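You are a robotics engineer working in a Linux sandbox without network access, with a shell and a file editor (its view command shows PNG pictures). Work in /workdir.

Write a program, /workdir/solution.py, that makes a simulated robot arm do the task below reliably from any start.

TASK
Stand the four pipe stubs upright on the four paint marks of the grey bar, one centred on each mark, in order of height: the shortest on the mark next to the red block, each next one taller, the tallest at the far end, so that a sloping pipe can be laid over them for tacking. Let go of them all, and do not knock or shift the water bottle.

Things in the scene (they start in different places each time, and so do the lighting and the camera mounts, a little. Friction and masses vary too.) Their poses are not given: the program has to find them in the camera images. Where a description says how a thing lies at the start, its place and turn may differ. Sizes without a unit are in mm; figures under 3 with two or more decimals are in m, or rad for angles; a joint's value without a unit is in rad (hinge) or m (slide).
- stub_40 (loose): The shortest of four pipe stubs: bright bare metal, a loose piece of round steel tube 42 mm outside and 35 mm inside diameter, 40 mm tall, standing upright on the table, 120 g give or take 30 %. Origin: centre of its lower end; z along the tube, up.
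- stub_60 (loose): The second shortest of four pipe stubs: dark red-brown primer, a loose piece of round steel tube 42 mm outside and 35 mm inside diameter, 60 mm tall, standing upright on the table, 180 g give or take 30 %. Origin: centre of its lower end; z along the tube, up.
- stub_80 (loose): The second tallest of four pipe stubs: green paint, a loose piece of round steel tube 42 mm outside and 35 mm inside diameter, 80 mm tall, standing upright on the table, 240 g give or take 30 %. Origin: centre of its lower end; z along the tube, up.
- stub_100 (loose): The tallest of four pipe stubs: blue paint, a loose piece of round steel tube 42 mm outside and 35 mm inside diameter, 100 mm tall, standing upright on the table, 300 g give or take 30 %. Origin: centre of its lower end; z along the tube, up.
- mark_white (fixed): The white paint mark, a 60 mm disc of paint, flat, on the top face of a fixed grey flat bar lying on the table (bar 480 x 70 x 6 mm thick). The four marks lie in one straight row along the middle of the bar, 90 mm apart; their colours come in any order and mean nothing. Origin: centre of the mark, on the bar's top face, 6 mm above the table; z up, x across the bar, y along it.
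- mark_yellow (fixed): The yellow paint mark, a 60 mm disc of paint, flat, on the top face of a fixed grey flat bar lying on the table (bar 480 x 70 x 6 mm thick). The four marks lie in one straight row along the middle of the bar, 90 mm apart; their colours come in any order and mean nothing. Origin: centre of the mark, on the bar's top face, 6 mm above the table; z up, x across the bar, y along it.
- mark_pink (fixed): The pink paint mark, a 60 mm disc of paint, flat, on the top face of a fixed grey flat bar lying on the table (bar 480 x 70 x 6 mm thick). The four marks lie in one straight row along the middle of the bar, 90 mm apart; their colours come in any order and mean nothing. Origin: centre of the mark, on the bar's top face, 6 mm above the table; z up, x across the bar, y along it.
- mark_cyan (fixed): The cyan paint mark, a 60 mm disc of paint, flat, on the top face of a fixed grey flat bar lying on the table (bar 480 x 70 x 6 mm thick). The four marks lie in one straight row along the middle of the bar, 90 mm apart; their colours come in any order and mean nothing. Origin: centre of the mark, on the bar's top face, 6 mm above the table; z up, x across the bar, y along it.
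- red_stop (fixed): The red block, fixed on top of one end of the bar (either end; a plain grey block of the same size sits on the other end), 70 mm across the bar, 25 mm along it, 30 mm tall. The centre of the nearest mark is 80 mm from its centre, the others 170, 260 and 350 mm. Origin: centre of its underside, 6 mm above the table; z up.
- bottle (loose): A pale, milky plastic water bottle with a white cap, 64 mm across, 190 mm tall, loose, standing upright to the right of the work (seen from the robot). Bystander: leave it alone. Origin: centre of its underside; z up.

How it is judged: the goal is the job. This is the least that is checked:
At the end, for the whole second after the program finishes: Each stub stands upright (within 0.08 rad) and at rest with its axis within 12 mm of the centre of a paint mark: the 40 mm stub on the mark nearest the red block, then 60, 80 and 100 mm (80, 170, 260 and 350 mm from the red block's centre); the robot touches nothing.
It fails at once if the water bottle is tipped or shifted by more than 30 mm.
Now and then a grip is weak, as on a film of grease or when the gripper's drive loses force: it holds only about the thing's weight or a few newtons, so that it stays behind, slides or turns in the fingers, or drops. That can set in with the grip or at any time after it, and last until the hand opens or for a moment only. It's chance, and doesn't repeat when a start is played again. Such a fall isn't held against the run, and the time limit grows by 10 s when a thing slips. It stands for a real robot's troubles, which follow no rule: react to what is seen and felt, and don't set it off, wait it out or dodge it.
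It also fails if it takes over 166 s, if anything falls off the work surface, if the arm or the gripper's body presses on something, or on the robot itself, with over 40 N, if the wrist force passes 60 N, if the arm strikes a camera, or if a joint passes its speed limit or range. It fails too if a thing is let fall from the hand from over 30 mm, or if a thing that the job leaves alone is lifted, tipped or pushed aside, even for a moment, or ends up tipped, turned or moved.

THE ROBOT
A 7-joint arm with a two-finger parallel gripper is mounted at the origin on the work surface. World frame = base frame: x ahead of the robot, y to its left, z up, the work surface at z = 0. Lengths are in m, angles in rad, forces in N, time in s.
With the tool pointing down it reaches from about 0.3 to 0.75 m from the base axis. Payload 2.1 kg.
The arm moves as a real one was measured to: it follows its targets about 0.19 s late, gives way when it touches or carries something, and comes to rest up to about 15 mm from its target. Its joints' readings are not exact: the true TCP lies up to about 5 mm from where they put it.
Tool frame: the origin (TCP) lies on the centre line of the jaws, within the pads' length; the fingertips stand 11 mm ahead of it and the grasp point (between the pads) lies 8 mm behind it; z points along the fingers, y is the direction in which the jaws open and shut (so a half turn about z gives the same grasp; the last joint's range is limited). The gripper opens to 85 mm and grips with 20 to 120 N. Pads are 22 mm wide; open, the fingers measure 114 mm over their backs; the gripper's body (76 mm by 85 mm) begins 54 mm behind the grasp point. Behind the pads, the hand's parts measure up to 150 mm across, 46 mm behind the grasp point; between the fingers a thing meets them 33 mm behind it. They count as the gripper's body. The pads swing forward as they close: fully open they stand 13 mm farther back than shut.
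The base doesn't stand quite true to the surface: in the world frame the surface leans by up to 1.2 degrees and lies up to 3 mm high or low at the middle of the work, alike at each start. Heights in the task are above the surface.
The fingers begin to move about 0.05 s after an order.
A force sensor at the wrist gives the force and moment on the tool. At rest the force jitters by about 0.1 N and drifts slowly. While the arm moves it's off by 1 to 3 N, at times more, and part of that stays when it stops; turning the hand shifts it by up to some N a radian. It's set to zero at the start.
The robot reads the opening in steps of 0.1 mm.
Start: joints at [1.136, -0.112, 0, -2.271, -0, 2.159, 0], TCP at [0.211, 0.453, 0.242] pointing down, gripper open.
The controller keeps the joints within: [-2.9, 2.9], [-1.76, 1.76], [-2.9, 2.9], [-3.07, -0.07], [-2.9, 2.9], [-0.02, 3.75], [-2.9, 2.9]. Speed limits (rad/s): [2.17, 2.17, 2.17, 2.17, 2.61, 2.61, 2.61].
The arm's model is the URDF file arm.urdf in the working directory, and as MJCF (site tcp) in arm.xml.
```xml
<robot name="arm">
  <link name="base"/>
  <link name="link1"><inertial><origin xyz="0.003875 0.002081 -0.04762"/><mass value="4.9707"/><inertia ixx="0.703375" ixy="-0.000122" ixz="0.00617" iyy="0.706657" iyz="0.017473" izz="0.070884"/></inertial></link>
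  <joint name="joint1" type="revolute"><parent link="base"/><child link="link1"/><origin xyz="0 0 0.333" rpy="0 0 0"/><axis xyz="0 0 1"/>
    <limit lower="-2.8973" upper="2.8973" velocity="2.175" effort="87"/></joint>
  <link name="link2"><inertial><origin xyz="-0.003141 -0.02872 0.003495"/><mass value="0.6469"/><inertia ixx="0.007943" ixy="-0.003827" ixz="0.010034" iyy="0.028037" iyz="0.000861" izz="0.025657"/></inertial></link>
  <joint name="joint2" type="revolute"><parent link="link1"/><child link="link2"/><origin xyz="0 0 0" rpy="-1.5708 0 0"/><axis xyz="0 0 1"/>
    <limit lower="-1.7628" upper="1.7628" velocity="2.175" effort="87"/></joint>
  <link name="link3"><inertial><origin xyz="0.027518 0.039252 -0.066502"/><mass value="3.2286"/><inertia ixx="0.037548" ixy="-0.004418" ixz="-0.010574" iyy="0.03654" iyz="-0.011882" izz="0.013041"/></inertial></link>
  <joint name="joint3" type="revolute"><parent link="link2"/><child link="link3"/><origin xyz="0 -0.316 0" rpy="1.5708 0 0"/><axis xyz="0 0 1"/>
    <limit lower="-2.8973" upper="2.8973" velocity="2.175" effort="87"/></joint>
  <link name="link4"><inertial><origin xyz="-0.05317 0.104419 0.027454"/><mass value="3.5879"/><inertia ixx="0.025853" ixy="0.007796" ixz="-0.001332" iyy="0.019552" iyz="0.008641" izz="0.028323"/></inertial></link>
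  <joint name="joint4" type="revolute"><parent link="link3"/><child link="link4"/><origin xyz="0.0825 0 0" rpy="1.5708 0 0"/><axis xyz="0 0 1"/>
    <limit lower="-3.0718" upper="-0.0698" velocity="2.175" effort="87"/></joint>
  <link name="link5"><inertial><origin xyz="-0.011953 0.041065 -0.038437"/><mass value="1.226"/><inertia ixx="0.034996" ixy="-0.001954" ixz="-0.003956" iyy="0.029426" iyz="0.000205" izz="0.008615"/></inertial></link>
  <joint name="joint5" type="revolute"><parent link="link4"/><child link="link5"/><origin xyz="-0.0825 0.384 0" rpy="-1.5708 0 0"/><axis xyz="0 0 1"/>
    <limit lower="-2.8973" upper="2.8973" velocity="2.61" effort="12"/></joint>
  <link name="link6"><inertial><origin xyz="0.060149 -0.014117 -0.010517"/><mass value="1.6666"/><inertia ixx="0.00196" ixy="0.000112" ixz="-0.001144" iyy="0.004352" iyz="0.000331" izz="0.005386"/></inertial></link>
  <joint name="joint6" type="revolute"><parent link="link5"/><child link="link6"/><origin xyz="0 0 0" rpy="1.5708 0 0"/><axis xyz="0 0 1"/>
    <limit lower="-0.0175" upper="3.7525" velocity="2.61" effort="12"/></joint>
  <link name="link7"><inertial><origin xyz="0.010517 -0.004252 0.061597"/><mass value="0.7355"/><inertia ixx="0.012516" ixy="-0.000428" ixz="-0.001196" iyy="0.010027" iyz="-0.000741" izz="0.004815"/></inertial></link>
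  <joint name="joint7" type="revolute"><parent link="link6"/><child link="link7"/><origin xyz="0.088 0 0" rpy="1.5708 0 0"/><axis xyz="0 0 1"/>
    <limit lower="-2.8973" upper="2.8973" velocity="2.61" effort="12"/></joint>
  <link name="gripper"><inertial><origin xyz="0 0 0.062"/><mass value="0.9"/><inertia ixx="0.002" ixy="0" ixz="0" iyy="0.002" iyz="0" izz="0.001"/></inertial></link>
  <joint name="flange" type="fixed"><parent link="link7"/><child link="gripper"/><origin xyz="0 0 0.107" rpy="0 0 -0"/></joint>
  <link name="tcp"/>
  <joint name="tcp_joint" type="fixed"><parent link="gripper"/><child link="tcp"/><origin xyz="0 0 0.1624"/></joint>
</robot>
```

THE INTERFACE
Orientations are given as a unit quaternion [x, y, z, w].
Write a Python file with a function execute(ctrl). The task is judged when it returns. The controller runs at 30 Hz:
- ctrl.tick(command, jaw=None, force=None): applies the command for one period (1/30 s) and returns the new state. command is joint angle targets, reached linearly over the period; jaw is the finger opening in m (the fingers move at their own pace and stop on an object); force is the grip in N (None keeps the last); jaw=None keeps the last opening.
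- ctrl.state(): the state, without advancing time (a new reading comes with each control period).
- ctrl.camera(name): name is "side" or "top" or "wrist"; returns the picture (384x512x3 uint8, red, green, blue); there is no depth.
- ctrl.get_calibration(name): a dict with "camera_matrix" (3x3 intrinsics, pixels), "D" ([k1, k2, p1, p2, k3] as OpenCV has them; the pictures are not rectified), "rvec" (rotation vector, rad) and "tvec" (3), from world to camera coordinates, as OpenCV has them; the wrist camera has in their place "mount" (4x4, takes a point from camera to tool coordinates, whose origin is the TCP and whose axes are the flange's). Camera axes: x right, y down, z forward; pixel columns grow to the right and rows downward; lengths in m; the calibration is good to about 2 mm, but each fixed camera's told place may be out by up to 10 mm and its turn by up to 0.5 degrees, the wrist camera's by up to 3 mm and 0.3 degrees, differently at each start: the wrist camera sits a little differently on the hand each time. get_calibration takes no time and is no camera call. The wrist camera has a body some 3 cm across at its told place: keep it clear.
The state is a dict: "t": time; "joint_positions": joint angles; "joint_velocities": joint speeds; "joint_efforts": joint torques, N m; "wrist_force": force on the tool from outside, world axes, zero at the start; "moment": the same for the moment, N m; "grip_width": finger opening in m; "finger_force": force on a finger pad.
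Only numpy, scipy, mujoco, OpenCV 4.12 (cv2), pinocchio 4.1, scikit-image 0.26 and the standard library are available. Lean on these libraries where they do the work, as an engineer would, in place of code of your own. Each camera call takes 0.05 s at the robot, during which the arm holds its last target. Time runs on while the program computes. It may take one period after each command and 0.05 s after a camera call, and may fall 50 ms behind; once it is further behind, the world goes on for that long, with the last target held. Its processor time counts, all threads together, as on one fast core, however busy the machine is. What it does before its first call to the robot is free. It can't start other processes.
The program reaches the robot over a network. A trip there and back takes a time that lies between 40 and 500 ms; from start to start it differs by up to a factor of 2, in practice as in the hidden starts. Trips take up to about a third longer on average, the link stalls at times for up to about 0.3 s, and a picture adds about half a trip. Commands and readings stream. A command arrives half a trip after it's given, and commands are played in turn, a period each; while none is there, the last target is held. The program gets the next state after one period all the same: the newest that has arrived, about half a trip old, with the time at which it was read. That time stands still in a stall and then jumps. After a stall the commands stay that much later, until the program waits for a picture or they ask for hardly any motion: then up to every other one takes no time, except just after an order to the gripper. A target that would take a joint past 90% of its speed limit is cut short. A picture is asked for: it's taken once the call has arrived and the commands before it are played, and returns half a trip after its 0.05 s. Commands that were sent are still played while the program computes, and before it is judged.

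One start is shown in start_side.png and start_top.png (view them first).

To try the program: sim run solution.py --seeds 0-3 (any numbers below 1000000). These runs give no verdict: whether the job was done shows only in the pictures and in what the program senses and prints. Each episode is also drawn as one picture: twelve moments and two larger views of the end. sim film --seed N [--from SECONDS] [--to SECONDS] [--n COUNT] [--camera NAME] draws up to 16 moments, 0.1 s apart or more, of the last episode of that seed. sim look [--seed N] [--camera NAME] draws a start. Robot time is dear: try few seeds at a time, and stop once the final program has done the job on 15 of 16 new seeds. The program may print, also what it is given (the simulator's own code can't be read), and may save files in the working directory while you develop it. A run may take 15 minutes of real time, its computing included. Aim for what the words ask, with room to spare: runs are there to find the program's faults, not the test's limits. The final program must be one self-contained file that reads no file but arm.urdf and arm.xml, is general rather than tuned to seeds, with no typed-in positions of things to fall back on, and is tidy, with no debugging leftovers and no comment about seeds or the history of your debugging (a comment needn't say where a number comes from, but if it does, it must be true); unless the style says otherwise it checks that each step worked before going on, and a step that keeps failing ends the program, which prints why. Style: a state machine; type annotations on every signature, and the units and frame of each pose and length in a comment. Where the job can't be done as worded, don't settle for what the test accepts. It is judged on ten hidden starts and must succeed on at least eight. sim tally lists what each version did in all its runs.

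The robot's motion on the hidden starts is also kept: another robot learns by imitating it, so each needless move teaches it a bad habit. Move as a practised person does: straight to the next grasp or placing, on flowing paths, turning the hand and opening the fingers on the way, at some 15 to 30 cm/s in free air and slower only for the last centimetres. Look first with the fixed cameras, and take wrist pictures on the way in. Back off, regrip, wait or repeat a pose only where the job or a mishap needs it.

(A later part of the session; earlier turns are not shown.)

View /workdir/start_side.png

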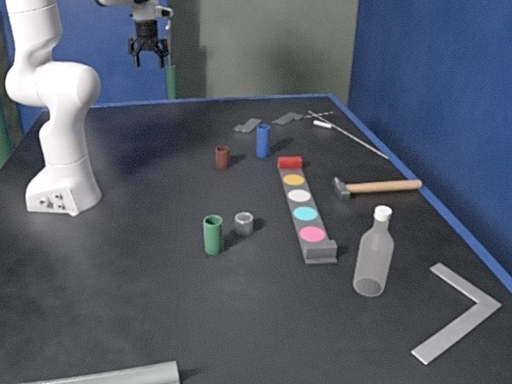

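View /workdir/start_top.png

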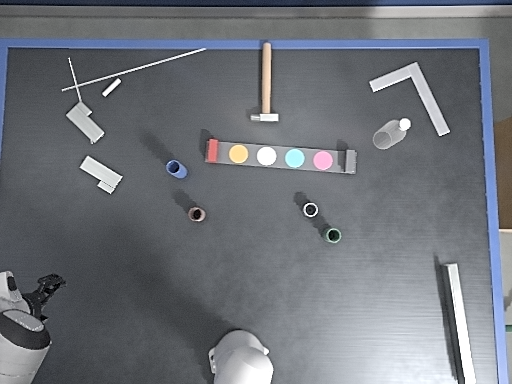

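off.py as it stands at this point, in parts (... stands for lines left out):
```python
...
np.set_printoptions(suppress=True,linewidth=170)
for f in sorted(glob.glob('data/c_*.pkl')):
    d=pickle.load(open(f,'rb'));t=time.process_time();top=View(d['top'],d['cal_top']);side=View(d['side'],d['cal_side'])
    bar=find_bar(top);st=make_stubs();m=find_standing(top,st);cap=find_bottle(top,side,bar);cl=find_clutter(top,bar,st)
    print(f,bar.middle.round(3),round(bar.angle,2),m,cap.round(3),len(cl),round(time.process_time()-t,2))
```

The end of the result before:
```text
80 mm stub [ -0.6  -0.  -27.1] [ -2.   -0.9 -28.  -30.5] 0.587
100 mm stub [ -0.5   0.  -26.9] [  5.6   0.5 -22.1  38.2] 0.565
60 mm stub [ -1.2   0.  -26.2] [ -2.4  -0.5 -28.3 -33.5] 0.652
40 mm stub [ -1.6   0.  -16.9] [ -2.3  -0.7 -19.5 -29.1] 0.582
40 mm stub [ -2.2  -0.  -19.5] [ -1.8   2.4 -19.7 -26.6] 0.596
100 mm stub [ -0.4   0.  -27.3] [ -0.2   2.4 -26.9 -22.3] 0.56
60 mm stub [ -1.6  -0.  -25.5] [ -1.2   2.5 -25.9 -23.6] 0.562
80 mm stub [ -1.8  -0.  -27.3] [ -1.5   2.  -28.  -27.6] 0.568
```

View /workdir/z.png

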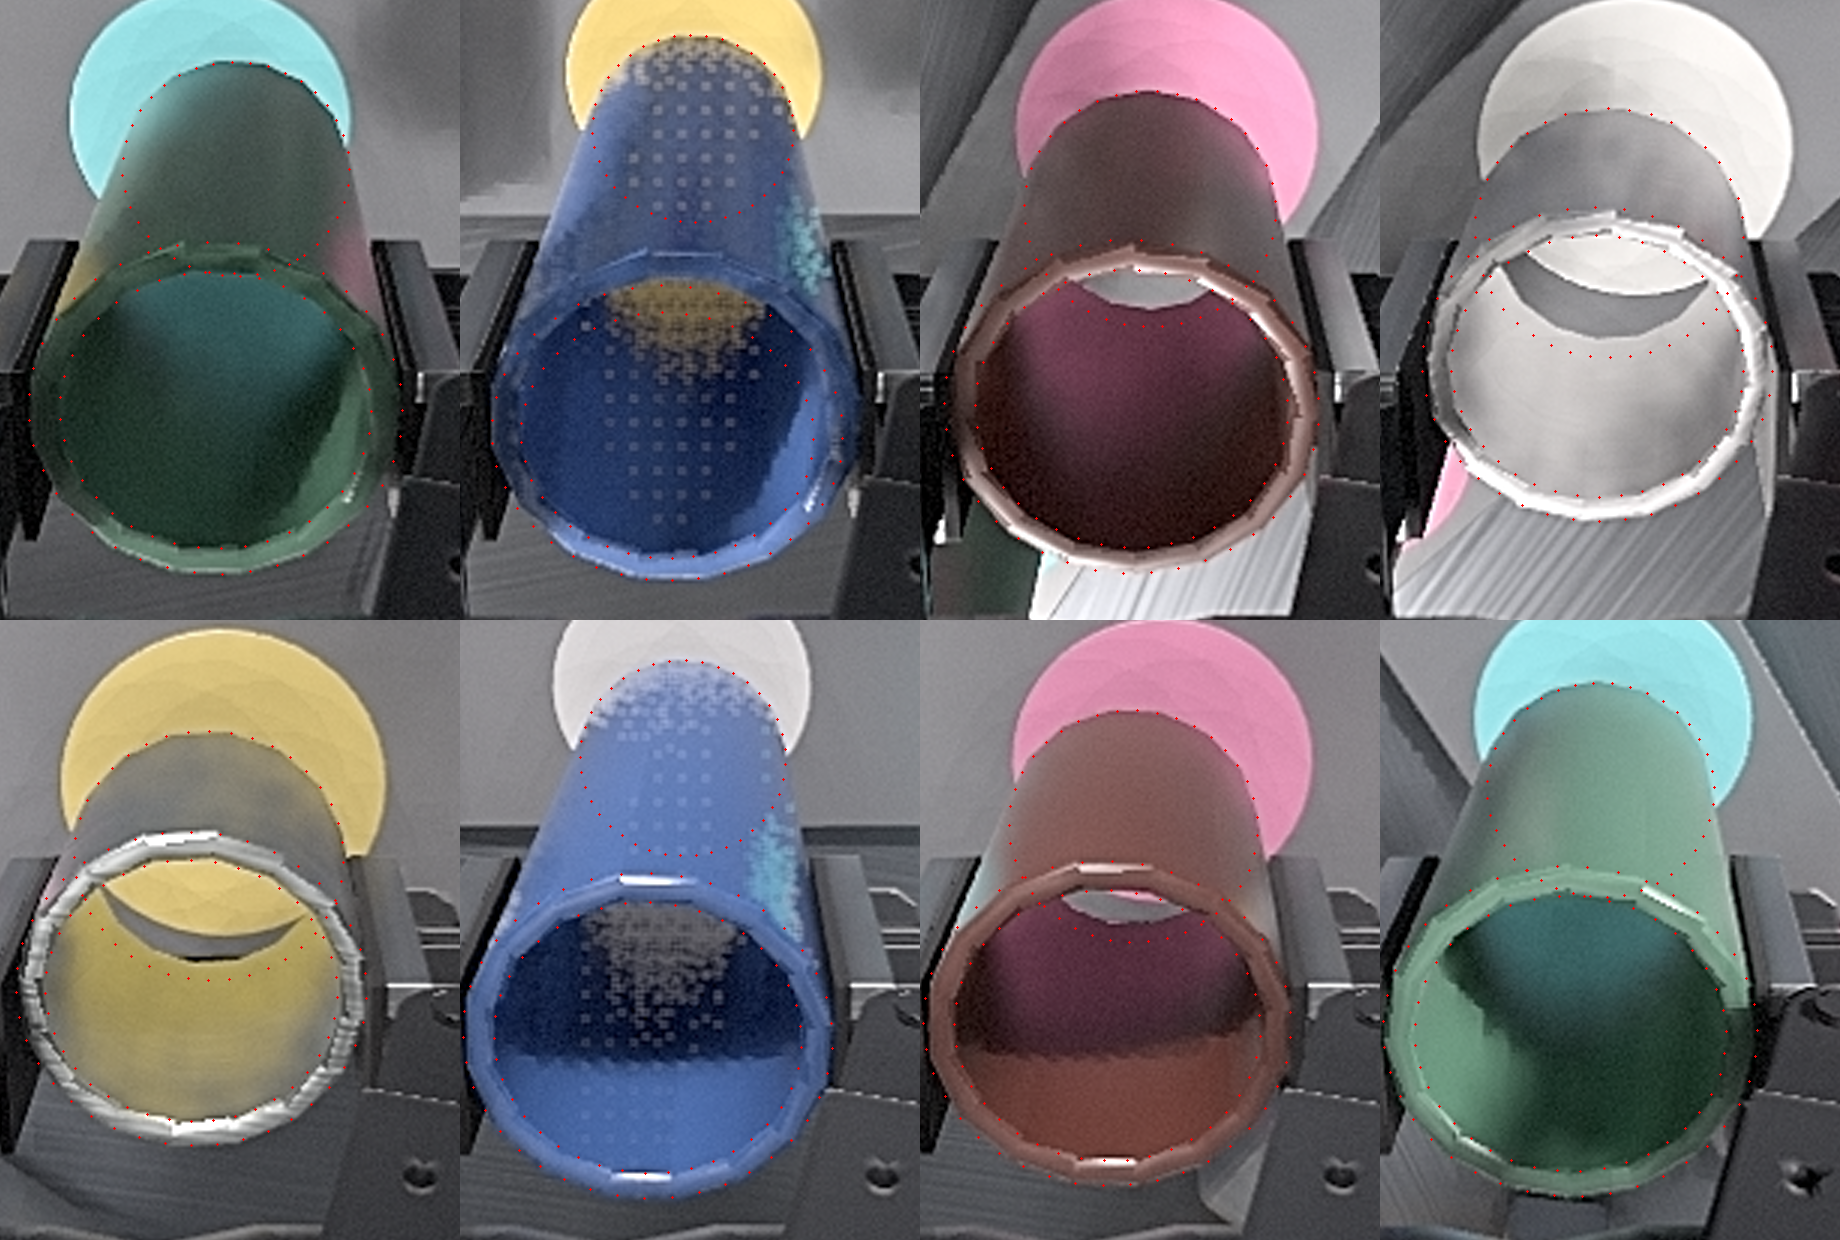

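```bash
cd /workdir; cat > ed.py <<'E'
import re
s=open('solution.py').read()
def between(a,b,new):
    global s
    i=s.index(a);j=s.index(b,i);s=s[:i]+new+s[j:]
def rep(a,b):
    global s
    assert s.count(a)==1,(a,s.count(a));s=s.replace(a,b)

rep("from dataclasses import dataclass, field","from dataclasses import dataclass, field, replace")
rep("from typing import Any, Callable, Iterable","from typing import Any, Callable, Iterable, NamedTuple")
between("TOUCH_FORCE =","PLACE_TOL","""TOUCH_FORCE = 2.5                        # rise in upward force that means "down", N
KNOCK_FORCE = 10.0                       # change in force that stops a move down, N
OVERTRAVEL = 0.010                       # how far a stub is lowered past where it should bear, m
""")
rep("MAX_TRIES = 5                            # grasps of one stub","MAX_TRIES = 6                            # approaches to one stub, and searches for it")
rep("    tries: int = 0\n","    tries: int = 0\n    searches: int = 0\n")
between("    def cylinders(self) -> Array:\n        \"\"\"Upright cylinders (x, y, radius, top z) that cover the stub","    def cylinders(self) -> Array:\n        \"\"\"Upright cylinders (x, y, radius, top z) that cover the stub",'''    def grasp_pose(self, yaw: float, lean: float) -> Array:
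        """The hand's pose round the upper end; a lying stub sets the yaw itself."""
        if self.standing:
            return hand_pose(self.top - UP * self.grasp_depth, yaw)
        yaw = np.arctan2(self.axis[1], self.axis[0]) + (np.pi if lean < 0 else 0)
        return backed(hand_pose(self.top - 0.015 * self.axis + 0.006 * UP, yaw, lean), -0.008)

''')
rep('def apply(pose','''def backed(pose: Array, distance: float) -> Array:
    """The pose drawn back along the fingers."""
    return moved(pose, -distance * pose[:3, 2])


def apply(pose''')
rep('''@dataclass
class Bar:''','''class Hold(NamedTuple):
    """How a stub sits in the jaws, in the tool frame."""
    top: Array                   # centre of its upper end
    pitch: float                 # turn of its axis from the tool's -z towards the tool's x

    @classmethod
    def of(cls, stub: Stub, hand: Array) -> Hold:
        axis = stub.axis @ hand[:3, :3]
        return cls(apply(np.linalg.inv(hand), stub.top), float(np.arctan2(axis[0], -axis[2])))

    def upright_pose(self, top: Array, yaw: float) -> Array:
        """The hand's pose with the stub upright and its upper end at a world point."""
        pose = hand_pose(np.zeros(3), yaw, -self.pitch)
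        return moved(pose, top - apply(pose, self.top))


@dataclass
class Bar:''')
between("        score = contrast.mean","def box_round",'''        return self.peaks(contrast.mean(axis=0) - contrast.std(axis=0), count, r_bright)

    def peaks(self, score: Array, count: int, apart: float) -> list[tuple[Array, float]]:
        """Points and values of a score map's highest peaks, at least `apart` m from each other."""
        score, found = score.copy(), []
        for _ in range(count):
            _, best, _, (column, row) = cv2.minMaxLoc(score)
            found.append((self.points[row, column], best))
            cv2.circle(score, (column, row), round(apart / self.step), -9.0, -1)
        return found


''')
between("def tint_of","def fit_marks",'''def likeness(view: View, stub: Stub, vivid: float) -> float:
    """How well the colour at a stub's place suits it (-1 to 1); paint has a chroma of `vivid`."""
    if stub.standing:
        spots = stub.top + 0.0192 * heading(np.arange(16) * np.pi / 8)
    else:
        spots = (stub.centre + grid(*[[-0.007, 0.007]] * 3)
                 + np.linspace(-0.25, 0.25, 5)[:, None, None] * stub.length * stub.axis)
    tint = np.median(chroma(view.colours(spots.reshape(1, -1, 3))), axis=(0, 1)) - view.cast
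    strength = min(np.linalg.norm(tint) / vivid, 1.0)
    return float(unit(tint) @ stub.tint * strength if stub.tint.any() else 1 - strength)


class Sighting(NamedTuple):
    stub: Stub                   # with the pose that was seen
    outline: float               # share of its outline that lies on edges


def fit_standing(view: View, stub: Stub, box: Array, count: int) -> list[Sighting]:
    """The stub fitted upright, at its supposed height, to the most ring-like spots in an x-y box."""
    pixel = view.pixel_size(stub.top)
    sightings = []
    for rim, _ in Plan(view, box, stub.top[2], np.clip(pixel, 0.001, 0.002)).circles(0.0192, 0.0145, count):
        basis = np.array([[1, 0, 0], [0, 1, 0], (rim - view.eye) / (rim - view.eye)[2]])
        start = rim - UP * stub.length / 2

        def score(rows: Array) -> Array:
            """Rows hold shifts along x, y and the line of sight."""
            return (tube_score(view, start + rows @ basis, np.tile(UP, (len(rows), 1)), stub.length)
                    - (rows[:, 2] / 0.045) ** 2)

        rows = grid(*[np.arange(-2, 3) * 0.001] * 2, np.arange(-2, 3) * 0.004)
        shift, outline = climb(score, rows[score(rows).argmax()], np.array([0.0005, 0.0005, 0.002]), 6)
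        sightings.append(Sighting(replace(stub, centre=start + shift @ basis, axis=UP), outline))
    return sightings


def fit_lying(view: View, stub: Stub, centres: Array, angles: Array) -> Sighting:
    """The stub fitted on its side, near one of the given centres and directions."""
    def tube(rows: Array) -> tuple[Array, Array]:
        """Rows hold the centre, and the axis's direction and slope."""
        return rows[:, :3], unit(heading(rows[:, 3]) + rows[:, 4:] * UP)

    def score(rows: Array, blur: float = 0.0) -> Array:
        return (tube_score(view, *tube(rows), stub.length, blur)
                - ((rows[:, 2] - centres[0, 2]) / 0.045) ** 2 - rows[:, 4] ** 2)

    near = grid(*[np.arange(-3, 4) * 0.004] * 2, [0], angles, [0])
    rows = (np.pad(centres, ((0, 0), (0, 2)))[:, None] + near).reshape(-1, 5)
    fits = [climb(score, row, np.array([0.0013, 0.0013, 0.002, 0.04, 0.02]))
            for row in rows[np.argsort(-score(rows, 0.0025))[:4]]]
    best, outline = max(fits, key=lambda fit: fit[1])
    centre, axis = tube(best[None])
    return Sighting(replace(stub, centre=centre[0], axis=axis[0]), outline)


def blobs(view: View, stub: Stub, box: Array, before: View | None) -> Array:
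    """Spots in an x-y box where a lying stub may be: unlike the table, or unlike an earlier picture."""
    plan = Plan(view, box, R_OUTER, 0.004)
    if before is None:
        change = plan.log - cv2.medianBlur((plan.log * 40).astype(np.uint8), 35) / np.float32(40)
    else:
        change = plan.log - Plan(before, box, R_OUTER, 0.004).log
    presence = chroma(change) @ stub.tint if stub.tint.any() else np.maximum(change.min(axis=2), 0)
    return np.array([point for point, _ in plan.peaks(cv2.GaussianBlur(presence, (0, 0), 4), 8, 0.025)])


def believable(view: View, sightings: list[Sighting], least: float, vivid: float) -> Stub | None:
    """The best sighting with the right colour and an outline of at least `least`."""
    for s in sightings: print("   sight", s.stub.name, (s.stub.centre * 1e3).round(1), s.stub.axis.round(2), round(s.outline, 2), round(likeness(view, s.stub, vivid), 2))  # DEV
    good = [s for s in sightings if s.outline > least and likeness(view, s.stub, vivid) > 0.25]
    return max(good, key=lambda s: s.outline).stub if good else None


def fit_held(view: View, hand: Array, length: float, hold: Hold) -> Hold | None:
    """How the stub that was gripped as `hold` now sits in the jaws; it may have slid or turned."""
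    def outline(rows: Array, blur: float = 0.0) -> Array:
        """Rows hold the upper end (tool frame) and the pitch."""
        axes = np.column_stack([np.sin(rows[:, 3]), 0 * rows[:, 3], -np.cos(rows[:, 3])])
        return tube_score(view, apply(hand, rows[:, :3] - axes * length / 2), axes @ hand[:3, :3].T, length, blur)

    def unmoved(rows: Array) -> Array:
        return outline(rows) - np.sum(((rows - start) / [0.03, 0.05, 0.02, 0.4]) ** 2, axis=1)

    start, steps = np.append(hold.top, hold.pitch), np.array([0.0007, 0.0006, 0.001, 0.015])
    rows = start + grid(*[np.arange(-3, 4) * 0.0011] * 2, [-0.002, 0, 0.002], [-0.03, 0, 0.03])
    best, quality = climb(unmoved, rows[unmoved(rows).argmax()], steps, 6)
    print("   held", ((best - start) * 1e3).round(1), round(quality, 2))  # DEV
    if quality < 0.46:
        rows = start + grid(np.arange(-8, 9) * 0.0025, [-0.0015, 0.0015], np.arange(-3, 13) * 0.003,
                            np.arange(-8, 9) * 0.1)
        best, quality = max((climb(outline, row, 2 * steps) for row in rows[np.argsort(-outline(rows, 0.0012))[:6]]),
                            key=lambda fit: fit[1])
        print("   held wide", ((best - start) * 1e3).round(1), round(quality, 2))  # DEV
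    return Hold(best[:3], float(best[3])) if quality > 0.42 else None


''')
rep("def tube_score(view: View, centres: Array, axes: Array, length: float) -> Array:\n    \"\"\"For each guess of a tube's pose, how well its visible outline lies on edges (0 to 1).\"\"\"",
"def tube_score(view: View, centres: Array, axes: Array, length: float, blur: float = 0.0) -> Array:\n    \"\"\"For each guess of a tube's pose, how well its outline lies within `blur` m of edges (0 to 1).\"\"\"")
rep("contrast = np.abs(view.across(points, normals, view.pixel_size(centres[0]))) @ np.ones(3) / 3","contrast = np.abs(view.across(points, normals, max(view.pixel_size(centres[0]), blur))) @ np.ones(3) / 3")
rep("(0, 0), 0.7) + 20)\n","(0, 0), 0.7) + 20)\n        self.cast = np.median(chroma(self.log[::8, ::8]), axis=(0, 1))    # chroma of the table\n")
between("def find_standing","def find_clutter",'''def find_stubs(top: View) -> list[Stub] | None:
    """The four stubs, which show as rings from above and are told apart by colour."""
    rings = Plan(top, WORK_AREA, 0.07, 0.002).circles(0.0195, 0.012, 4)
    if rings[-1][1] < 0.2:
        return None
    rays = [(rim - top.eye) / (rim - top.eye)[2] for rim, _ in rings]
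    guesses = [[replace(stub, centre=top.eye + ray * (stub.length - top.eye[2]) - UP * stub.length / 2)
                for ray in rays] for stub in make_stubs()]
    likes = [[likeness(top, guess, 0.06) for guess in row] for row in guesses]
    return [guesses[row][column] for row, column in zip(*linear_sum_assignment(likes, maximize=True))]


''')
between("class Job:","def execute",open('job.txt').read())
rep("    STAND_UP = auto()\n","")
open('solution.py','w').write(s)
E
cat > job.txt <<'E'
class Move(NamedTuple):
    """How a stub is to be taken to its mark."""
    cost: float                  # as m of path
    grasp_yaw: float
    grasp_lean: float            # not zero only for a stub on its side
    place_yaw: float


class Job:
    """The state machine: each state is a method that returns the next state."""

    def __init__(self, ctrl: Any) -> None:
        self.arm = Arm(ctrl)
        self.home = self.arm.pose             # leaves the top camera a clear view
        self.hand = hand_points(np.asarray(ctrl.get_calibration("wrist")["mount"])[:3, 3])
        self.stubs = make_stubs()
        self.index = 0                        # of the stub being handled, and of its mark
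        self.bar = Bar(np.zeros(3), 0.0)
        self.fixtures = np.zeros((0, 4))      # cylinders round the bottle and the clutter
        self.first_view: View | None = None   # from the top camera
        self.shift: Array | None = None       # wrist camera's fix less the top camera's, m
        self.rise = 0.0                       # straight up before the next move, to get clear, m
        self.move = Move(0.0, 0.0, 0.0, 0.0)
        self.hold = Hold(np.zeros(3), 0.0)

    @property
    def stub(self) -> Stub:
        return self.stubs[self.index]

    @property
    def square_yaw(self) -> float:
        """Jaws along the bar, with the camera on the robot's side."""
        return self.bar.angle % np.pi - np.pi / 2

    def run(self) -> None:
        state = State.SURVEY
        while state is not State.DONE:
            print(f"{self.arm.reading['t']:.2f}", state.name, self.stub.name)  # DEV
            state = getattr(self, state.name.lower())()

    # Planning

    def obstacles(self, stubs: Iterable[Stub]) -> Array:
        """Cylinders round the given stubs, the end blocks, the bottle, clutter and the arm's base."""
        return np.vstack([*(stub.cylinders() for stub in stubs), self.bar.cylinders(), self.fixtures,
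                          [0.0, 0.0, 0.14, 0.5]])

    def others(self) -> Array:
        return self.obstacles(stub for stub in self.stubs if stub is not self.stub)

    def crowding(self, poses: list[Array], cylinders: Array) -> Array:
        """The cost of too little room round the hand at each pose, as m of path."""
        near = within(cylinders, np.array([backed(pose, d)[:3, 3] for pose in poses for d in (0, 0.15)]), 0.11)
        room = gaps(np.array(poses), self.hand, near).min(axis=1, initial=1.0)
        return 1500 * np.maximum(0.022 - room, 0) ** 2

    def plan_move(self, index: int, placed: frozenset[int]) -> Move:
        """The cheapest way to move a stub, supposing that those in `placed` are on their marks."""
        stub, marks = self.stubs[index], self.bar.marks
        rest = [replace(other, centre=marks[i] + UP * other.length / 2, axis=UP) if i in placed else other
                for i, other in enumerate(self.stubs) if i != index]
        cylinders, loose = self.obstacles(rest), np.vstack([other.cylinders() for other in rest])
        in_way = within(loose, np.linspace(stub.centre, marks[index], 20), R_OUTER + 0.02)
        on_mark = within(loose, marks[index][None], R_OUTER + 0.004)
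        blocked = 1.5 * in_way[:, 3].sum() + 10 * len(on_mark)
        target = marks[index] + UP * stub.length
        turns = np.radians(np.arange(-90, 91, 15))
        yaws = self.square_yaw + turns
        if stub.standing:
            grasps = [stub.grasp_pose(yaw, 0) for yaw in yaws]
            hold = Hold.of(stub, grasps[0])
            grasp = self.crowding(grasps, cylinders) + 0.05 * np.abs(turns)
            place = self.crowding([hold.upright_pose(target, yaw) for yaw in yaws], cylinders) + 0.2 * np.abs(turns)
            return Move(blocked + grasp.min() + place.min(), yaws[grasp.argmin()], 0.0, yaws[place.argmin()])
        return self.plan_righting(stub, target, cylinders, blocked)

    def plan_righting(self, stub: Stub, target: Array, cylinders: Array, blocked: float) -> Move:
        """Grasp a lying stub leaning over one end, and set it down leaning the other way.

        The tube is alike at both ends; the move's grasp yaw tells which is to be the upper one.
        """
        options = []
        for sign, lean in itertools.product((1, -1), np.radians([45, -45, 35, -35])):
            turned = replace(stub, axis=sign * stub.axis)
            grasp = turned.grasp_pose(0.0, lean)
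            hold = Hold.of(turned, grasp)
            yaws = self.square_yaw + np.radians(np.arange(-180, 180, 20))
            places = [hold.upright_pose(target, yaw) for yaw in yaws]
            costs = (self.crowding([grasp], cylinders) + self.crowding(places, cylinders)
                     + 0.5 * (sign < 0) + 0.2 * (lean < 0) + abs(abs(lean) - np.pi / 4))
            for cost, yaw, place in zip(costs, yaws, places):
                turning = np.linalg.norm(twist(grasp, self.arm.pose)[3:]) + np.linalg.norm(twist(place, grasp)[3:])
                move = Move(blocked + cost + 0.2 * turning, np.arctan2(turned.axis[1], turned.axis[0]), lean, yaw)
                options.append((move, grasp, place))
        for move, grasp, place in sorted(options, key=lambda option: option[0].cost)[:80]:
            if self.arm.reaches([moved(grasp, UP * 0.1), grasp, moved(grasp, UP * 0.1), moved(place, UP * 0.1), place]):
                return move
        raise Failure(f"the {stub.name} lies where the hand cannot stand it up")

    def route(self, goal: Array, cylinders: Array, points: Array) -> Array:
        """The shortest clear path to a pose: up by `rise`, then over or round what is in the way."""
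        start = self.arm.pose
        clear = moved(start, UP * self.rise)
        self.rise = 0.0
        line = goal[:3, 3] - clear[:3, 3]
        sideways = unit(np.cross(UP, line))
        halfway = between(clear, goal, np.array([0.5]))[0]
        lowest = min(apply(pose, points)[:, 2].min() for pose in (start, goal))
        cylinders = within(cylinders, np.linspace(start[:3, 3], goal[:3, 3], 8), 0.25)
        cylinders = np.vstack([cylinders[cylinders[:, 3] > min(lowest - 0.01, CLUTTER_HEIGHT)], TABLE])
        # Where an end of the path is itself close to a thing, the path may come about as close.
        ends = gaps(np.array([start, goal]), points, cylinders).min(axis=0)
        margins = np.minimum(np.where(cylinders[:, 3] > 0.038, 0.020, 0.008), ends - 0.004)

        rises = [0, 0.02, 0.04, 0.07, 0.10, 0.14, 0.19]
        options = grid(rises, rises, [0, -0.035, 0.035, -0.07, 0.07])
        lengths = (np.hypot(np.linalg.norm(line[:2]), 2 * options[:, 2]) + 0.8 * options[:, :2].sum(axis=1)
                   + 0.3 * np.abs(options[:, 2]) + 0.3 * np.abs(line[2] + options[:, 1] - options[:, 0]))
        for first, last, bow in options[np.argsort(lengths)]:
            path = glide([start, moved(clear, UP * first), moved(halfway, UP * (first + last) / 2 + sideways * bow),
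                          moved(goal, UP * last), goal], [RISE_SPEED, FREE_SPEED, FREE_SPEED, RISE_SPEED])
            if np.all(gaps(path[::3], points, cylinders) > margins):
                print("   route", first, last, bow)  # DEV
                return path
        raise Failure("there is no clear way for the hand")

    # Acting and sensing

    def travel(self, goal: Array) -> None:
        """Take the empty hand to a pose, opening it on the way."""
        self.arm.load = 0.0
        self.arm.jaw(JAW_OPEN)
        self.arm.follow(self.route(goal, self.obstacles(self.stubs), self.hand))

    def empty(self) -> bool:
        return bool(self.arm.reading["grip_width"] < JAW_LOST)

    def close_jaws(self) -> bool:
        """Close the fingers until they stop; return whether they hold a stub."""
        widths: dict[float, float] = {}

        def stopped() -> bool:
            widths[self.arm.reading["t"]] = self.arm.reading["grip_width"]
            last = list(widths.values())[-3:]
            return len(last) == 3 and last[2] < JAW_OPEN - 0.01 and last[0] - last[2] < 0.0015

        self.arm.jaw(0.0)
        self.arm.wait(2.0, stopped)
        print("   grip", self.arm.reading["grip_width"], self.arm.reading["finger_force"])  # DEV
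        return bool(abs(self.arm.reading["grip_width"] - 2 * R_OUTER) < 0.005)

    def open_jaws(self) -> None:
        """Stop pressing and open the fingers; the next move then starts straight up."""
        arm = self.arm
        arm.load = 0.0
        arm.jaw(JAW_OPEN)
        arm.follow(glide([arm.pose, moved(arm.pose, UP * max(arm.measured[2, 3] - arm.pose[2, 3], 0))],
                         [NEAR_SPEED], 0.15), learn=False)
        if not arm.wait(2.0, lambda: arm.reading["grip_width"] > 2 * R_OUTER + 0.006):
            raise Failure("the fingers do not open")
        self.rise = max(self.stub.cylinders()[:, 3].max() - arm.pose[2, 3] + FINGERTIP + 0.015, 0)

    def lost(self) -> State:
        """The stub has left the jaws: suppose that it stands under where they were."""
        below = self.arm.measured[:3, 3]
        print(f"The {self.stub.name} slipped out of the hand.")
        if np.linalg.norm((below - self.stub.centre)[:2]) > 0.05:
            self.stub.centre, self.stub.axis = np.append(below[:2], self.stub.length / 2), UP
        self.rise = 0.02
        return State.SEARCH

    def find_again(self, view: View, box: Array, before: View | None, least: float, vivid: float) -> Stub | None:
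        """The stub, standing or lying anywhere in an x-y box where nothing else is."""
        stub, taken = self.stub, self.others()

        def free(point: Array) -> bool:
            return len(within(taken, point[None], 0.008)) == 0

        upright = replace(stub, centre=np.append(stub.centre[:2], stub.length / 2), axis=UP)
        sightings = fit_standing(view, upright, box, 8)
        for spot in filter(free, blobs(view, stub, box, before)):
            sightings.append(fit_lying(view, stub, spot[None], np.arange(18) * np.pi / 18))
        found = believable(view, [s for s in sightings if free(s.stub.centre)], least, vivid)
        if found is not None and not found.standing and found.axis @ (found.centre - stub.centre) < 0:
            found.axis = -found.axis          # it toppled away from where it came down
        return found

    def off_mark(self, index: int) -> float:
        return float(np.linalg.norm((self.stubs[index].centre - self.bar.marks[index])[:2]))

    # States

    def survey(self) -> State:
        """Find everything with the fixed cameras."""
        for _ in range(3):
            top, side = self.arm.look("top"), self.arm.look("side")
            bar, stubs = find_bar(top), find_stubs(top)
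            cap = None if bar is None else find_bottle(top, side, bar)
            if bar is not None and stubs is not None and cap is not None:
                self.bar, self.stubs, self.first_view = bar, stubs, top
                self.fixtures = np.vstack([[*cap[:2], BOTTLE_RADIUS + 0.008, BOTTLE_HEIGHT + 0.005],
                                           find_clutter(top, bar, stubs)])
                return State.CHOOSE
        raise Failure("the fixed cameras do not show the bar, the four stubs and the bottle")

    def choose(self) -> State:
        """Pick the next stub: shortest first, unless another order has more room or much less travel."""
        waiting = [i for i, stub in enumerate(self.stubs) if not stub.placed]
        if not waiting:
            return State.VERIFY
        moves: dict[tuple[int, frozenset[int]], Move] = {}

        def cost(order: tuple[int, ...]) -> float:
            total = 0.1 * sum(a > b for a, b in itertools.combinations(order, 2))
            position = self.arm.pose[:3, 3]
            for count, index in enumerate(order):
                key = (index, frozenset(order[:count]))
                if key not in moves:
                    moves[key] = self.plan_move(*key)
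                total += moves[key].cost + np.linalg.norm((self.stubs[index].centre - position)[:2])
                position = self.bar.marks[index]
            return total

        self.index = min(itertools.permutations(waiting), key=cost)[0]
        self.move = moves[self.index, frozenset()]
        if not self.stub.standing and self.stub.axis @ heading(self.move.grasp_yaw) < 0:
            self.stub.axis = -self.stub.axis
        print("   chose", self.stub.name, np.round(self.move, 2))  # DEV
        return State.APPROACH

    def approach(self) -> State:
        """Bring the hand up to the stub and fix the stub's place with the wrist camera."""
        stub, move = self.stub, self.move
        self.travel(backed(stub.grasp_pose(move.grasp_yaw, move.grasp_lean), stub.grasp_depth + HOVER))
        view = self.arm.look("wrist")
        if stub.standing:
            sightings = fit_standing(view, stub, box_round(stub.centre, 0.05), 2)
        else:
            sightings = [fit_lying(view, stub, stub.centre[None], move.grasp_yaw + np.arange(-3, 4) * 0.1)]
        seen = believable(view, sightings, 0.36, 0.16)
        if seen is None:
            print(f"The {stub.name} is not where it was.")
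            return State.SEARCH
        if self.shift is None:
            self.shift = (seen.centre - stub.centre) * [1, 1, 0]
            self.bar.middle = self.bar.middle + self.shift
            self.fixtures[:, :2] += self.shift[:2]
            for other in self.stubs:
                other.centre = other.centre + self.shift
        self.stubs[self.index] = seen
        return State.GRASP

    def grasp(self) -> State:
        """Come in round the stub and grip its upper end."""
        arm, stub = self.arm, self.stub
        stub.tries += 1
        if stub.tries > MAX_TRIES:
            raise Failure(f"the {stub.name} is not on its mark after {MAX_TRIES} grasps")
        goal = stub.grasp_pose(self.move.grasp_yaw, self.move.grasp_lean)
        rest = arm.reading["wrist_force"]
        arrived = arm.follow(glide([arm.pose, backed(goal, stub.grasp_depth + 0.012), goal], [NEAR_SPEED] * 2, 0.4),
                             lambda: np.linalg.norm(arm.reading["wrist_force"] - rest) > KNOCK_FORCE)
        if not (arrived and self.close_jaws()):
            print(f"The fingers did not get round the {stub.name}.")
            self.open_jaws()
            return State.SEARCH
        print("   grasp err", (twist(goal, arm.measured) * 1e3).round(1), (arm.trim * 1e3).round(1))  # DEV
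        top, pitch = Hold.of(stub, arm.measured)
        self.hold = Hold(top * [1, 0, 1], pitch)      # the jaws centre it
        self.rise = stub.grasp_depth + FINGERTIP + 0.010
        return State.CARRY

    def placing_pose(self) -> Array:
        """The hand's pose with the gripped stub upright on its mark."""
        return self.hold.upright_pose(self.bar.marks[self.index] + UP * self.stub.length, self.move.place_yaw)

    def carry(self) -> State:
        """Lift the stub and bring it over its mark."""
        arm = self.arm
        points = np.vstack([self.hand, stub_points(self.stub, arm.pose)])
        path = self.route(moved(self.placing_pose(), UP * HOVER), self.others(), points)
        arm.load = self.stub.weight
        return State.SET_DOWN if arm.follow(path, self.empty) else self.lost()

    def set_down(self) -> State:
        """See where the mark is and how the stub sits in the jaws; lower the stub until it bears."""
        arm, stub = self.arm, self.stub
        for _ in range(3):
            view = arm.look("wrist")
            if self.empty():
                return self.lost()
            hold, bar = fit_held(view, arm.measured, stub.length, self.hold), fit_marks(view, self.bar, self.index)
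            if hold is None or bar is None:
                continue
            self.hold, self.bar = hold, bar
            goal = self.placing_pose()
            if self.lower(goal):
                stub.centre = self.bar.marks[self.index] + UP * stub.length / 2
                stub.axis = UP
                return self.lost() if self.empty() else State.RELEASE
            arm.follow(glide([arm.pose, moved(goal, UP * HOVER / 2)], [NEAR_SPEED], 0.4), self.empty)
        raise Failure(f"the {stub.name} could not be seen in the hand and brought down on its mark")

    def lower(self, goal: Array) -> bool:
        """Go down to a pose and slowly past it; return whether the load came to bear (or fell)."""
        arm = self.arm
        rest = arm.reading["wrist_force"][2]

        def bearing(force: float = TOUCH_FORCE) -> bool:
            if arm.measured[2, 3] > goal[2, 3] + 0.012:
                force = KNOCK_FORCE / 2
            return bool(arm.reading["wrist_force"][2] - rest > force or self.empty())

        above = moved(goal, UP * np.clip(arm.pose[2, 3] - goal[2, 3], 0.005, 0.014))
        path = glide([arm.pose, above, moved(goal, UP * 0.005), moved(goal, -UP * OVERTRAVEL)],
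                     [NEAR_SPEED, NEAR_SPEED, TOUCH_SPEED], 0.4)
        down = not arm.follow(path, bearing, learn=False) or arm.wait(0.8, bearing) or bearing(self.stub.weight / 2)
        print("   down", down, (twist(goal, arm.measured) * 1e3).round(1), (arm.trim * 1e3).round(1), (arm.reading["wrist_force"][2] - rest).round(1))  # DEV
        return down

    def release(self) -> State:
        self.open_jaws()
        self.stub.placed = True
        return State.CHOOSE

    def verify(self) -> State:
        """Draw back to where the wrist camera shows the whole row, and check each stub."""
        self.travel(hand_pose(self.bar.middle + UP * 0.21, self.square_yaw))
        view = self.arm.look("wrist")
        self.bar = fit_marks(view, self.bar, 1) or self.bar
        for self.index, mark in enumerate(self.bar.marks):
            there = replace(self.stub, centre=mark + UP * self.stub.length / 2)
            seen = believable(view, fit_standing(view, there, box_round(mark, 0.05), 3), 0.36, 0.16)
            if seen is None:
                print(f"The {self.stub.name} does not stand on its mark.")
                self.stub.placed = False
                return State.SEARCH
            self.stubs[self.index] = seen
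            seen.placed = self.off_mark(self.index) < PLACE_TOLERANCE
            print(f"The {seen.name} stands {1e3 * self.off_mark(self.index):.1f} mm from its mark's centre.")
        return State.DONE if all(stub.placed for stub in self.stubs) else State.CHOOSE

    def search(self) -> State:
        """Look for the stub with the wrist camera, from above where it should be."""
        stub = self.stub
        stub.searches += 1
        if stub.searches > MAX_TRIES:
            raise Failure(f"the {stub.name} has gone astray {MAX_TRIES} times")
        spot = np.append(stub.centre[:2], stub.length + 0.11)
        if len(within(self.fixtures[:1], spot[None], 0.09)):
            spot[2] = BOTTLE_HEIGHT + 0.04
        self.travel(hand_pose(spot, self.square_yaw))
        seen = self.find_again(self.arm.look("wrist"), box_round(stub.centre, 0.14), None, 0.42, 0.16)
        if seen is None:
            return State.RESURVEY
        self.stubs[self.index] = seen
        seen.placed = seen.standing and self.off_mark(self.index) < PLACE_TOLERANCE / 2
        return State.CHOOSE

    def resurvey(self) -> State:
        """Clear the top camera's view and look for the stub all over the table."""
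        self.travel(self.home)
        view = self.arm.look("top")
        view.shift(np.zeros(3) if self.shift is None else self.shift)
        seen = self.find_again(view, WORK_AREA, self.first_view, 0.25, 0.06)
        if seen is None:
            raise Failure(f"no camera shows the {self.stub.name}")
        self.stubs[self.index] = seen
        return State.SEARCH


E
python3 ed.py; cat > ed2.py <<'E'
exec(open('ed.py').read().split('rep("from data')[0])
rep('''    def pixels(self''','''    def shift(self, step: Array) -> None:
        """Correct the camera's place by a world-frame step."""
        self.eye = self.eye + step
        self.to_camera[:3, 3] -= self.to_camera[:3, :3] @ step

    def pixels(self''')
rep("        view.shift(np.zeros(3) if self.shift is None else self.shift)\n","        if self.shift is not None:\n            view.shift(self.shift)\n")
rep("            self.fixtures[:, :2] += self.shift[:2]\n","            self.fixtures[:, :2] += self.shift[:2]\n            self.first_view.shift(self.shift)\n")
between("def glide","# ------------------------------------------------------------------------------------ scene",'''def between(start: Array, end: Array, shares: Array) -> Array:
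    """Poses at the given shares of the straight way from one pose to another."""
    steps = np.outer(shares, twist(end, start))
    poses = np.tile(start, (len(shares), 1, 1))
    poses[:, :3, 3] += steps[:, :3]
    poses[:, :3, :3] = Rotation.from_rotvec(steps[:, 3:]).as_matrix() @ start[:3, :3]
    return poses


def glide(poses: list[Array], speeds: list[float], blend: float = 0.5) -> Array:
    """A pose per period along straight legs, with ends and corners rounded over `blend` s."""
    knots = np.array([twist(pose, poses[0]) for pose in poses])
    legs = np.diff(knots, axis=0)
    durations = np.maximum(np.linalg.norm(legs[:, :3], axis=1) / speeds,
                           np.linalg.norm(legs[:, 3:], axis=1) / TURN_SPEED)
    times = np.concatenate([[0.0], np.cumsum(durations + 1e-6)])
    window = np.hanning(round(blend / DT) + 1)[1:-1]
    pad = (len(window) - 1) * DT
    clock = np.arange(-pad, times[-1] + pad + DT, DT)
    steps = np.column_stack([np.convolve(np.interp(clock, times, column), window / window.sum(), "valid")
                             for column in knots.T])
    return stepped(poses[0], steps)


''')
between("def between","def glide",'''def stepped(start: Array, twists: Array) -> Array:
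    """The poses that each of several twists makes of `start`."""
    poses = np.tile(start, (len(twists), 1, 1))
    poses[:, :3, 3] += twists[:, :3]
    poses[:, :3, :3] = Rotation.from_rotvec(twists[:, 3:]).as_matrix() @ start[:3, :3]
    return poses


''')
rep("between(clear, goal, np.array([0.5]))[0]","stepped(clear, twist(goal, clear)[None] / 2)[0]")
rep("def solve(self, path: Array, joints: Array | None = None)","def solve(self, path: Array)")
rep("joints = self.joints if joints is None else joints","joints = self.joints")
rep('''    @property
    def measured''','''    def reaches(self, poses: list[Array]) -> bool:
        """Whether the hand can go straight through these poses in turn."""
        legs = [stepped(start, np.outer(np.linspace(0.1, 1, 10), twist(end, start)))
                for start, end in zip([self.pose, *poses], poses)]
        joints = self.solve(np.concatenate(legs), 0.2)
        return joints is not None and np.abs(np.diff(joints, axis=0)).max() < 0.6

    @property
    def measured''')
rep('''path: Array) -> Array | None:
        """Joint angles along a path of poses, or None if it leaves the arm's reach."""''','''path: Array, margin: float = 0.05) -> Array | None:
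        """Joint angles along a path of poses, or None if one comes within `margin` of its limit."""''')
rep("joints < low + 0.07) or np.any(joints > high - 0.07","joints < low + margin) or np.any(joints > high - margin")
rep("WORK_AREA =","TABLE = np.array([0.5, 0.0, 2.0, 0.0])   # as an upright cylinder: x, y, radius, top z\nWORK_AREA =")
rep("def find_bar(top: View) -> Bar:","def find_bar(top: View) -> Bar | None:")
rep('''        raise Failure("the top camera does not show the four marks and the red block")''',"        return None")
between("def find_bottle","def find_stubs",'''def find_bottle(top: View, side: View, bar: Bar) -> Array | None:
    """The centre of the bottle's cap: a small bright disc in both fixed cameras."""
    right_half = np.array([WORK_AREA[0], [WORK_AREA[1, 0], bar.middle[1]]])
    caps = Plan(top, right_half, BOTTLE_HEIGHT, 0.003).circles(0.7 * CAP_RADIUS, 1.3 * CAP_RADIUS, 12)
    slack = grid(np.arange(-8, 9) * 0.004, [0], np.arange(-8, 7) * 0.004)[:, None]
    inside = grid([-0.008, 0.008], [0], [-0.006, 0.006])
    outside = np.array([[-0.025, 0, 0], [0.025, 0, 0], [-0.018, 0, 0.026], [0.018, 0, 0.026]])

    def from_side(point: Array) -> float:
        """How far a white spot stands out near a point, given the cameras' disagreement."""
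        whites = [side.colours(point + slack + spots).min(axis=2) for spots in (inside, outside)]
        return float(np.max(whites[0].min(axis=1) - np.median(whites[1], axis=1)))

    rated = [(np.sqrt(max(score, 0) * max(from_side(point), 0)), point) for point, score in caps]
    print("   caps", sorted([round(r, 2) for r, _ in rated])[::-1][:3])  # DEV
    score, cap = max(rated, key=lambda pair: pair[0])
    return cap if score > 0.1 else None


''')
open('solution.py','w').write(s)
E
python3 ed2.py; sed -i 's/st=make_stubs();m=find_standing(top,st)/st=find_stubs(top);m=[x.centre[:2].round(2).tolist() for x in st]/' off.py; OMP_NUM_THREADS=1 python3 off.py | paste - - | sed 's/np.float64//g'
sed -i 's/held_top=j.held_top.copy()/hold=(j.hold.top.copy(),j.hold.pitch)/' wrap.txt
```

```text
   caps [(0.89), (0.38), (0.34)]	data/c_0030b4.pkl [ 0.652 -0.024  0.006] 4.62 [[0.45, -0.07], [0.47, 0.03], [0.53, -0.32], [0.51, 0.2]] [ 0.592 -0.443  0.19 ] 201 0.28
   caps [(0.66), (0.33), (0.26)]	data/c_13ae24.pkl [ 0.606 -0.013  0.006] 1.38 [[0.47, -0.12], [0.53, 0.05], [0.35, -0.3], [0.36, 0.31]] [ 0.58  -0.419  0.19 ] 178 0.23
   caps [(0.67), (0.36), (0.32)]	data/c_2a09cf.pkl [0.65  0.    0.006] -1.75 [[0.43, 0.1], [0.45, -0.24], [0.45, 0.26], [0.47, -0.09]] [ 0.589 -0.428  0.19 ] 154 0.19
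   caps [(0.66), (0.3), (0.2)]	data/c_4dcf22.pkl [0.654 0.019 0.006] 1.47 [[0.55, -0.01], [0.41, 0.3], [0.45, -0.17], [0.51, -0.26]] [ 0.67  -0.383  0.19 ] 172 0.19
   caps [(0.87), (0.32), (0.31)]	data/c_57be6a.pkl [0.627 0.01  0.006] 1.6 [[0.39, 0.37], [0.49, -0.33], [0.42, 0.06], [0.48, -0.05]] [ 0.643 -0.476  0.19 ] 146 0.19
   caps [(0.79), (0.29), (0.28)]	data/c_63032a.pkl [ 0.645 -0.009  0.006] -1.76 [[0.37, 0.21], [0.46, -0.36], [0.47, -0.02], [0.46, 0.08]] [ 0.631 -0.404  0.19 ] 173 0.19
   caps [(0.7), (0.36), (0.34)]	data/c_6ad490.pkl [ 0.678 -0.006  0.006] 4.81 [[0.51, 0.1], [0.44, -0.05], [0.37, 0.31], [0.49, -0.28]] [ 0.625 -0.464  0.19 ] 157 0.2
   caps [(0.62), (0.3), (0.29)]	data/c_7a8596.pkl [0.622 0.059 0.006] 1.44 [[0.44, 0.29], [0.43, -0.07], [0.43, 0.1], [0.47, -0.25]] [ 0.607 -0.431  0.19 ] 202 0.2
   caps [(0.68), (0.36), (0.35)]	data/c_7b0c3b.pkl [0.651 0.089 0.006] 1.4 [[0.52, -0.29], [0.49, 0.16], [0.51, 0.03], [0.36, 0.27]] [ 0.547 -0.413  0.19 ] 150 0.21
   caps [(0.52), (0.37), (0.26)]	data/c_950fe4.pkl [ 0.573 -0.134  0.006] 1.53 [[0.49, 0.18], [0.52, 0.36], [0.41, -0.19], [0.4, -0.28]] [ 0.661 -0.41   0.19 ] 129 0.2
   caps [(0.53), (0.3), (0.29)]	data/c_9c8d98.pkl [ 0.582 -0.038  0.006] 1.42 [[0.49, 0.14], [0.34, 0.28], [0.42, -0.04], [0.42, -0.28]] [ 0.526 -0.371  0.19 ] 141 0.2
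   caps [(0.62), (0.25), (0.22)]	data/c_a05cae.pkl [0.657 0.016 0.006] 4.61 [[0.57, 0.08], [0.39, 0.17], [0.51, -0.4], [0.45, -0.1]] [ 0.631 -0.392  0.19 ] 138 0.21
   caps [(0.3), (0.26), (0.24)]	data/c_a97e40.pkl [0.639 0.    0.006] -1.62 [[0.54, 0.06], [0.42, 0.35], [0.39, -0.13], [0.54, -0.09]] [ 0.634 -0.455  0.19 ] 124 0.2
   caps [(0.59), (0.34), (0.31)]	data/c_badc95.pkl [0.624 0.034 0.006] -1.76 [[0.54, 0.14], [0.51, -0.07], [0.44, 0.24], [0.42, -0.39]] [ 0.58  -0.425  0.19 ] 129 0.2
   caps [(0.48), (0.16), (0.15)]	data/c_d6e1ce.pkl [0.658 0.034 0.006] -1.39 [[0.45, 0.19], [0.31, -0.26], [0.46, 0.05], [0.56, -0.03]] [ 0.607 -0.44   0.19 ] 201 0.2
   caps [(0.79), (0.28), (0.27)]	data/c_e3bcac.pkl [0.638 0.009 0.006] 1.71 [[0.55, -0.02], [0.44, -0.04], [0.46, -0.26], [0.36, 0.22]] [ 0.67  -0.431  0.19 ] 194 0.2
   caps [(0.61), (0.31), (0.28)]	data/c_e62897.pkl [0.636 0.043 0.006] 4.66 [[0.44, 0.18], [0.5, 0.1], [0.49, -0.18], [0.39, -0.37]] [ 0.55  -0.419  0.19 ] 186 0.2
   caps [(0.54), (0.37), (0.28)]	data/c_f45666.pkl [0.614 0.147 0.006] 1.68 [[0.36, 0.25], [0.49, 0.06], [0.43, -0.07], [0.5, -0.18]] [ 0.601 -0.452  0.19 ] 138 0.2
```

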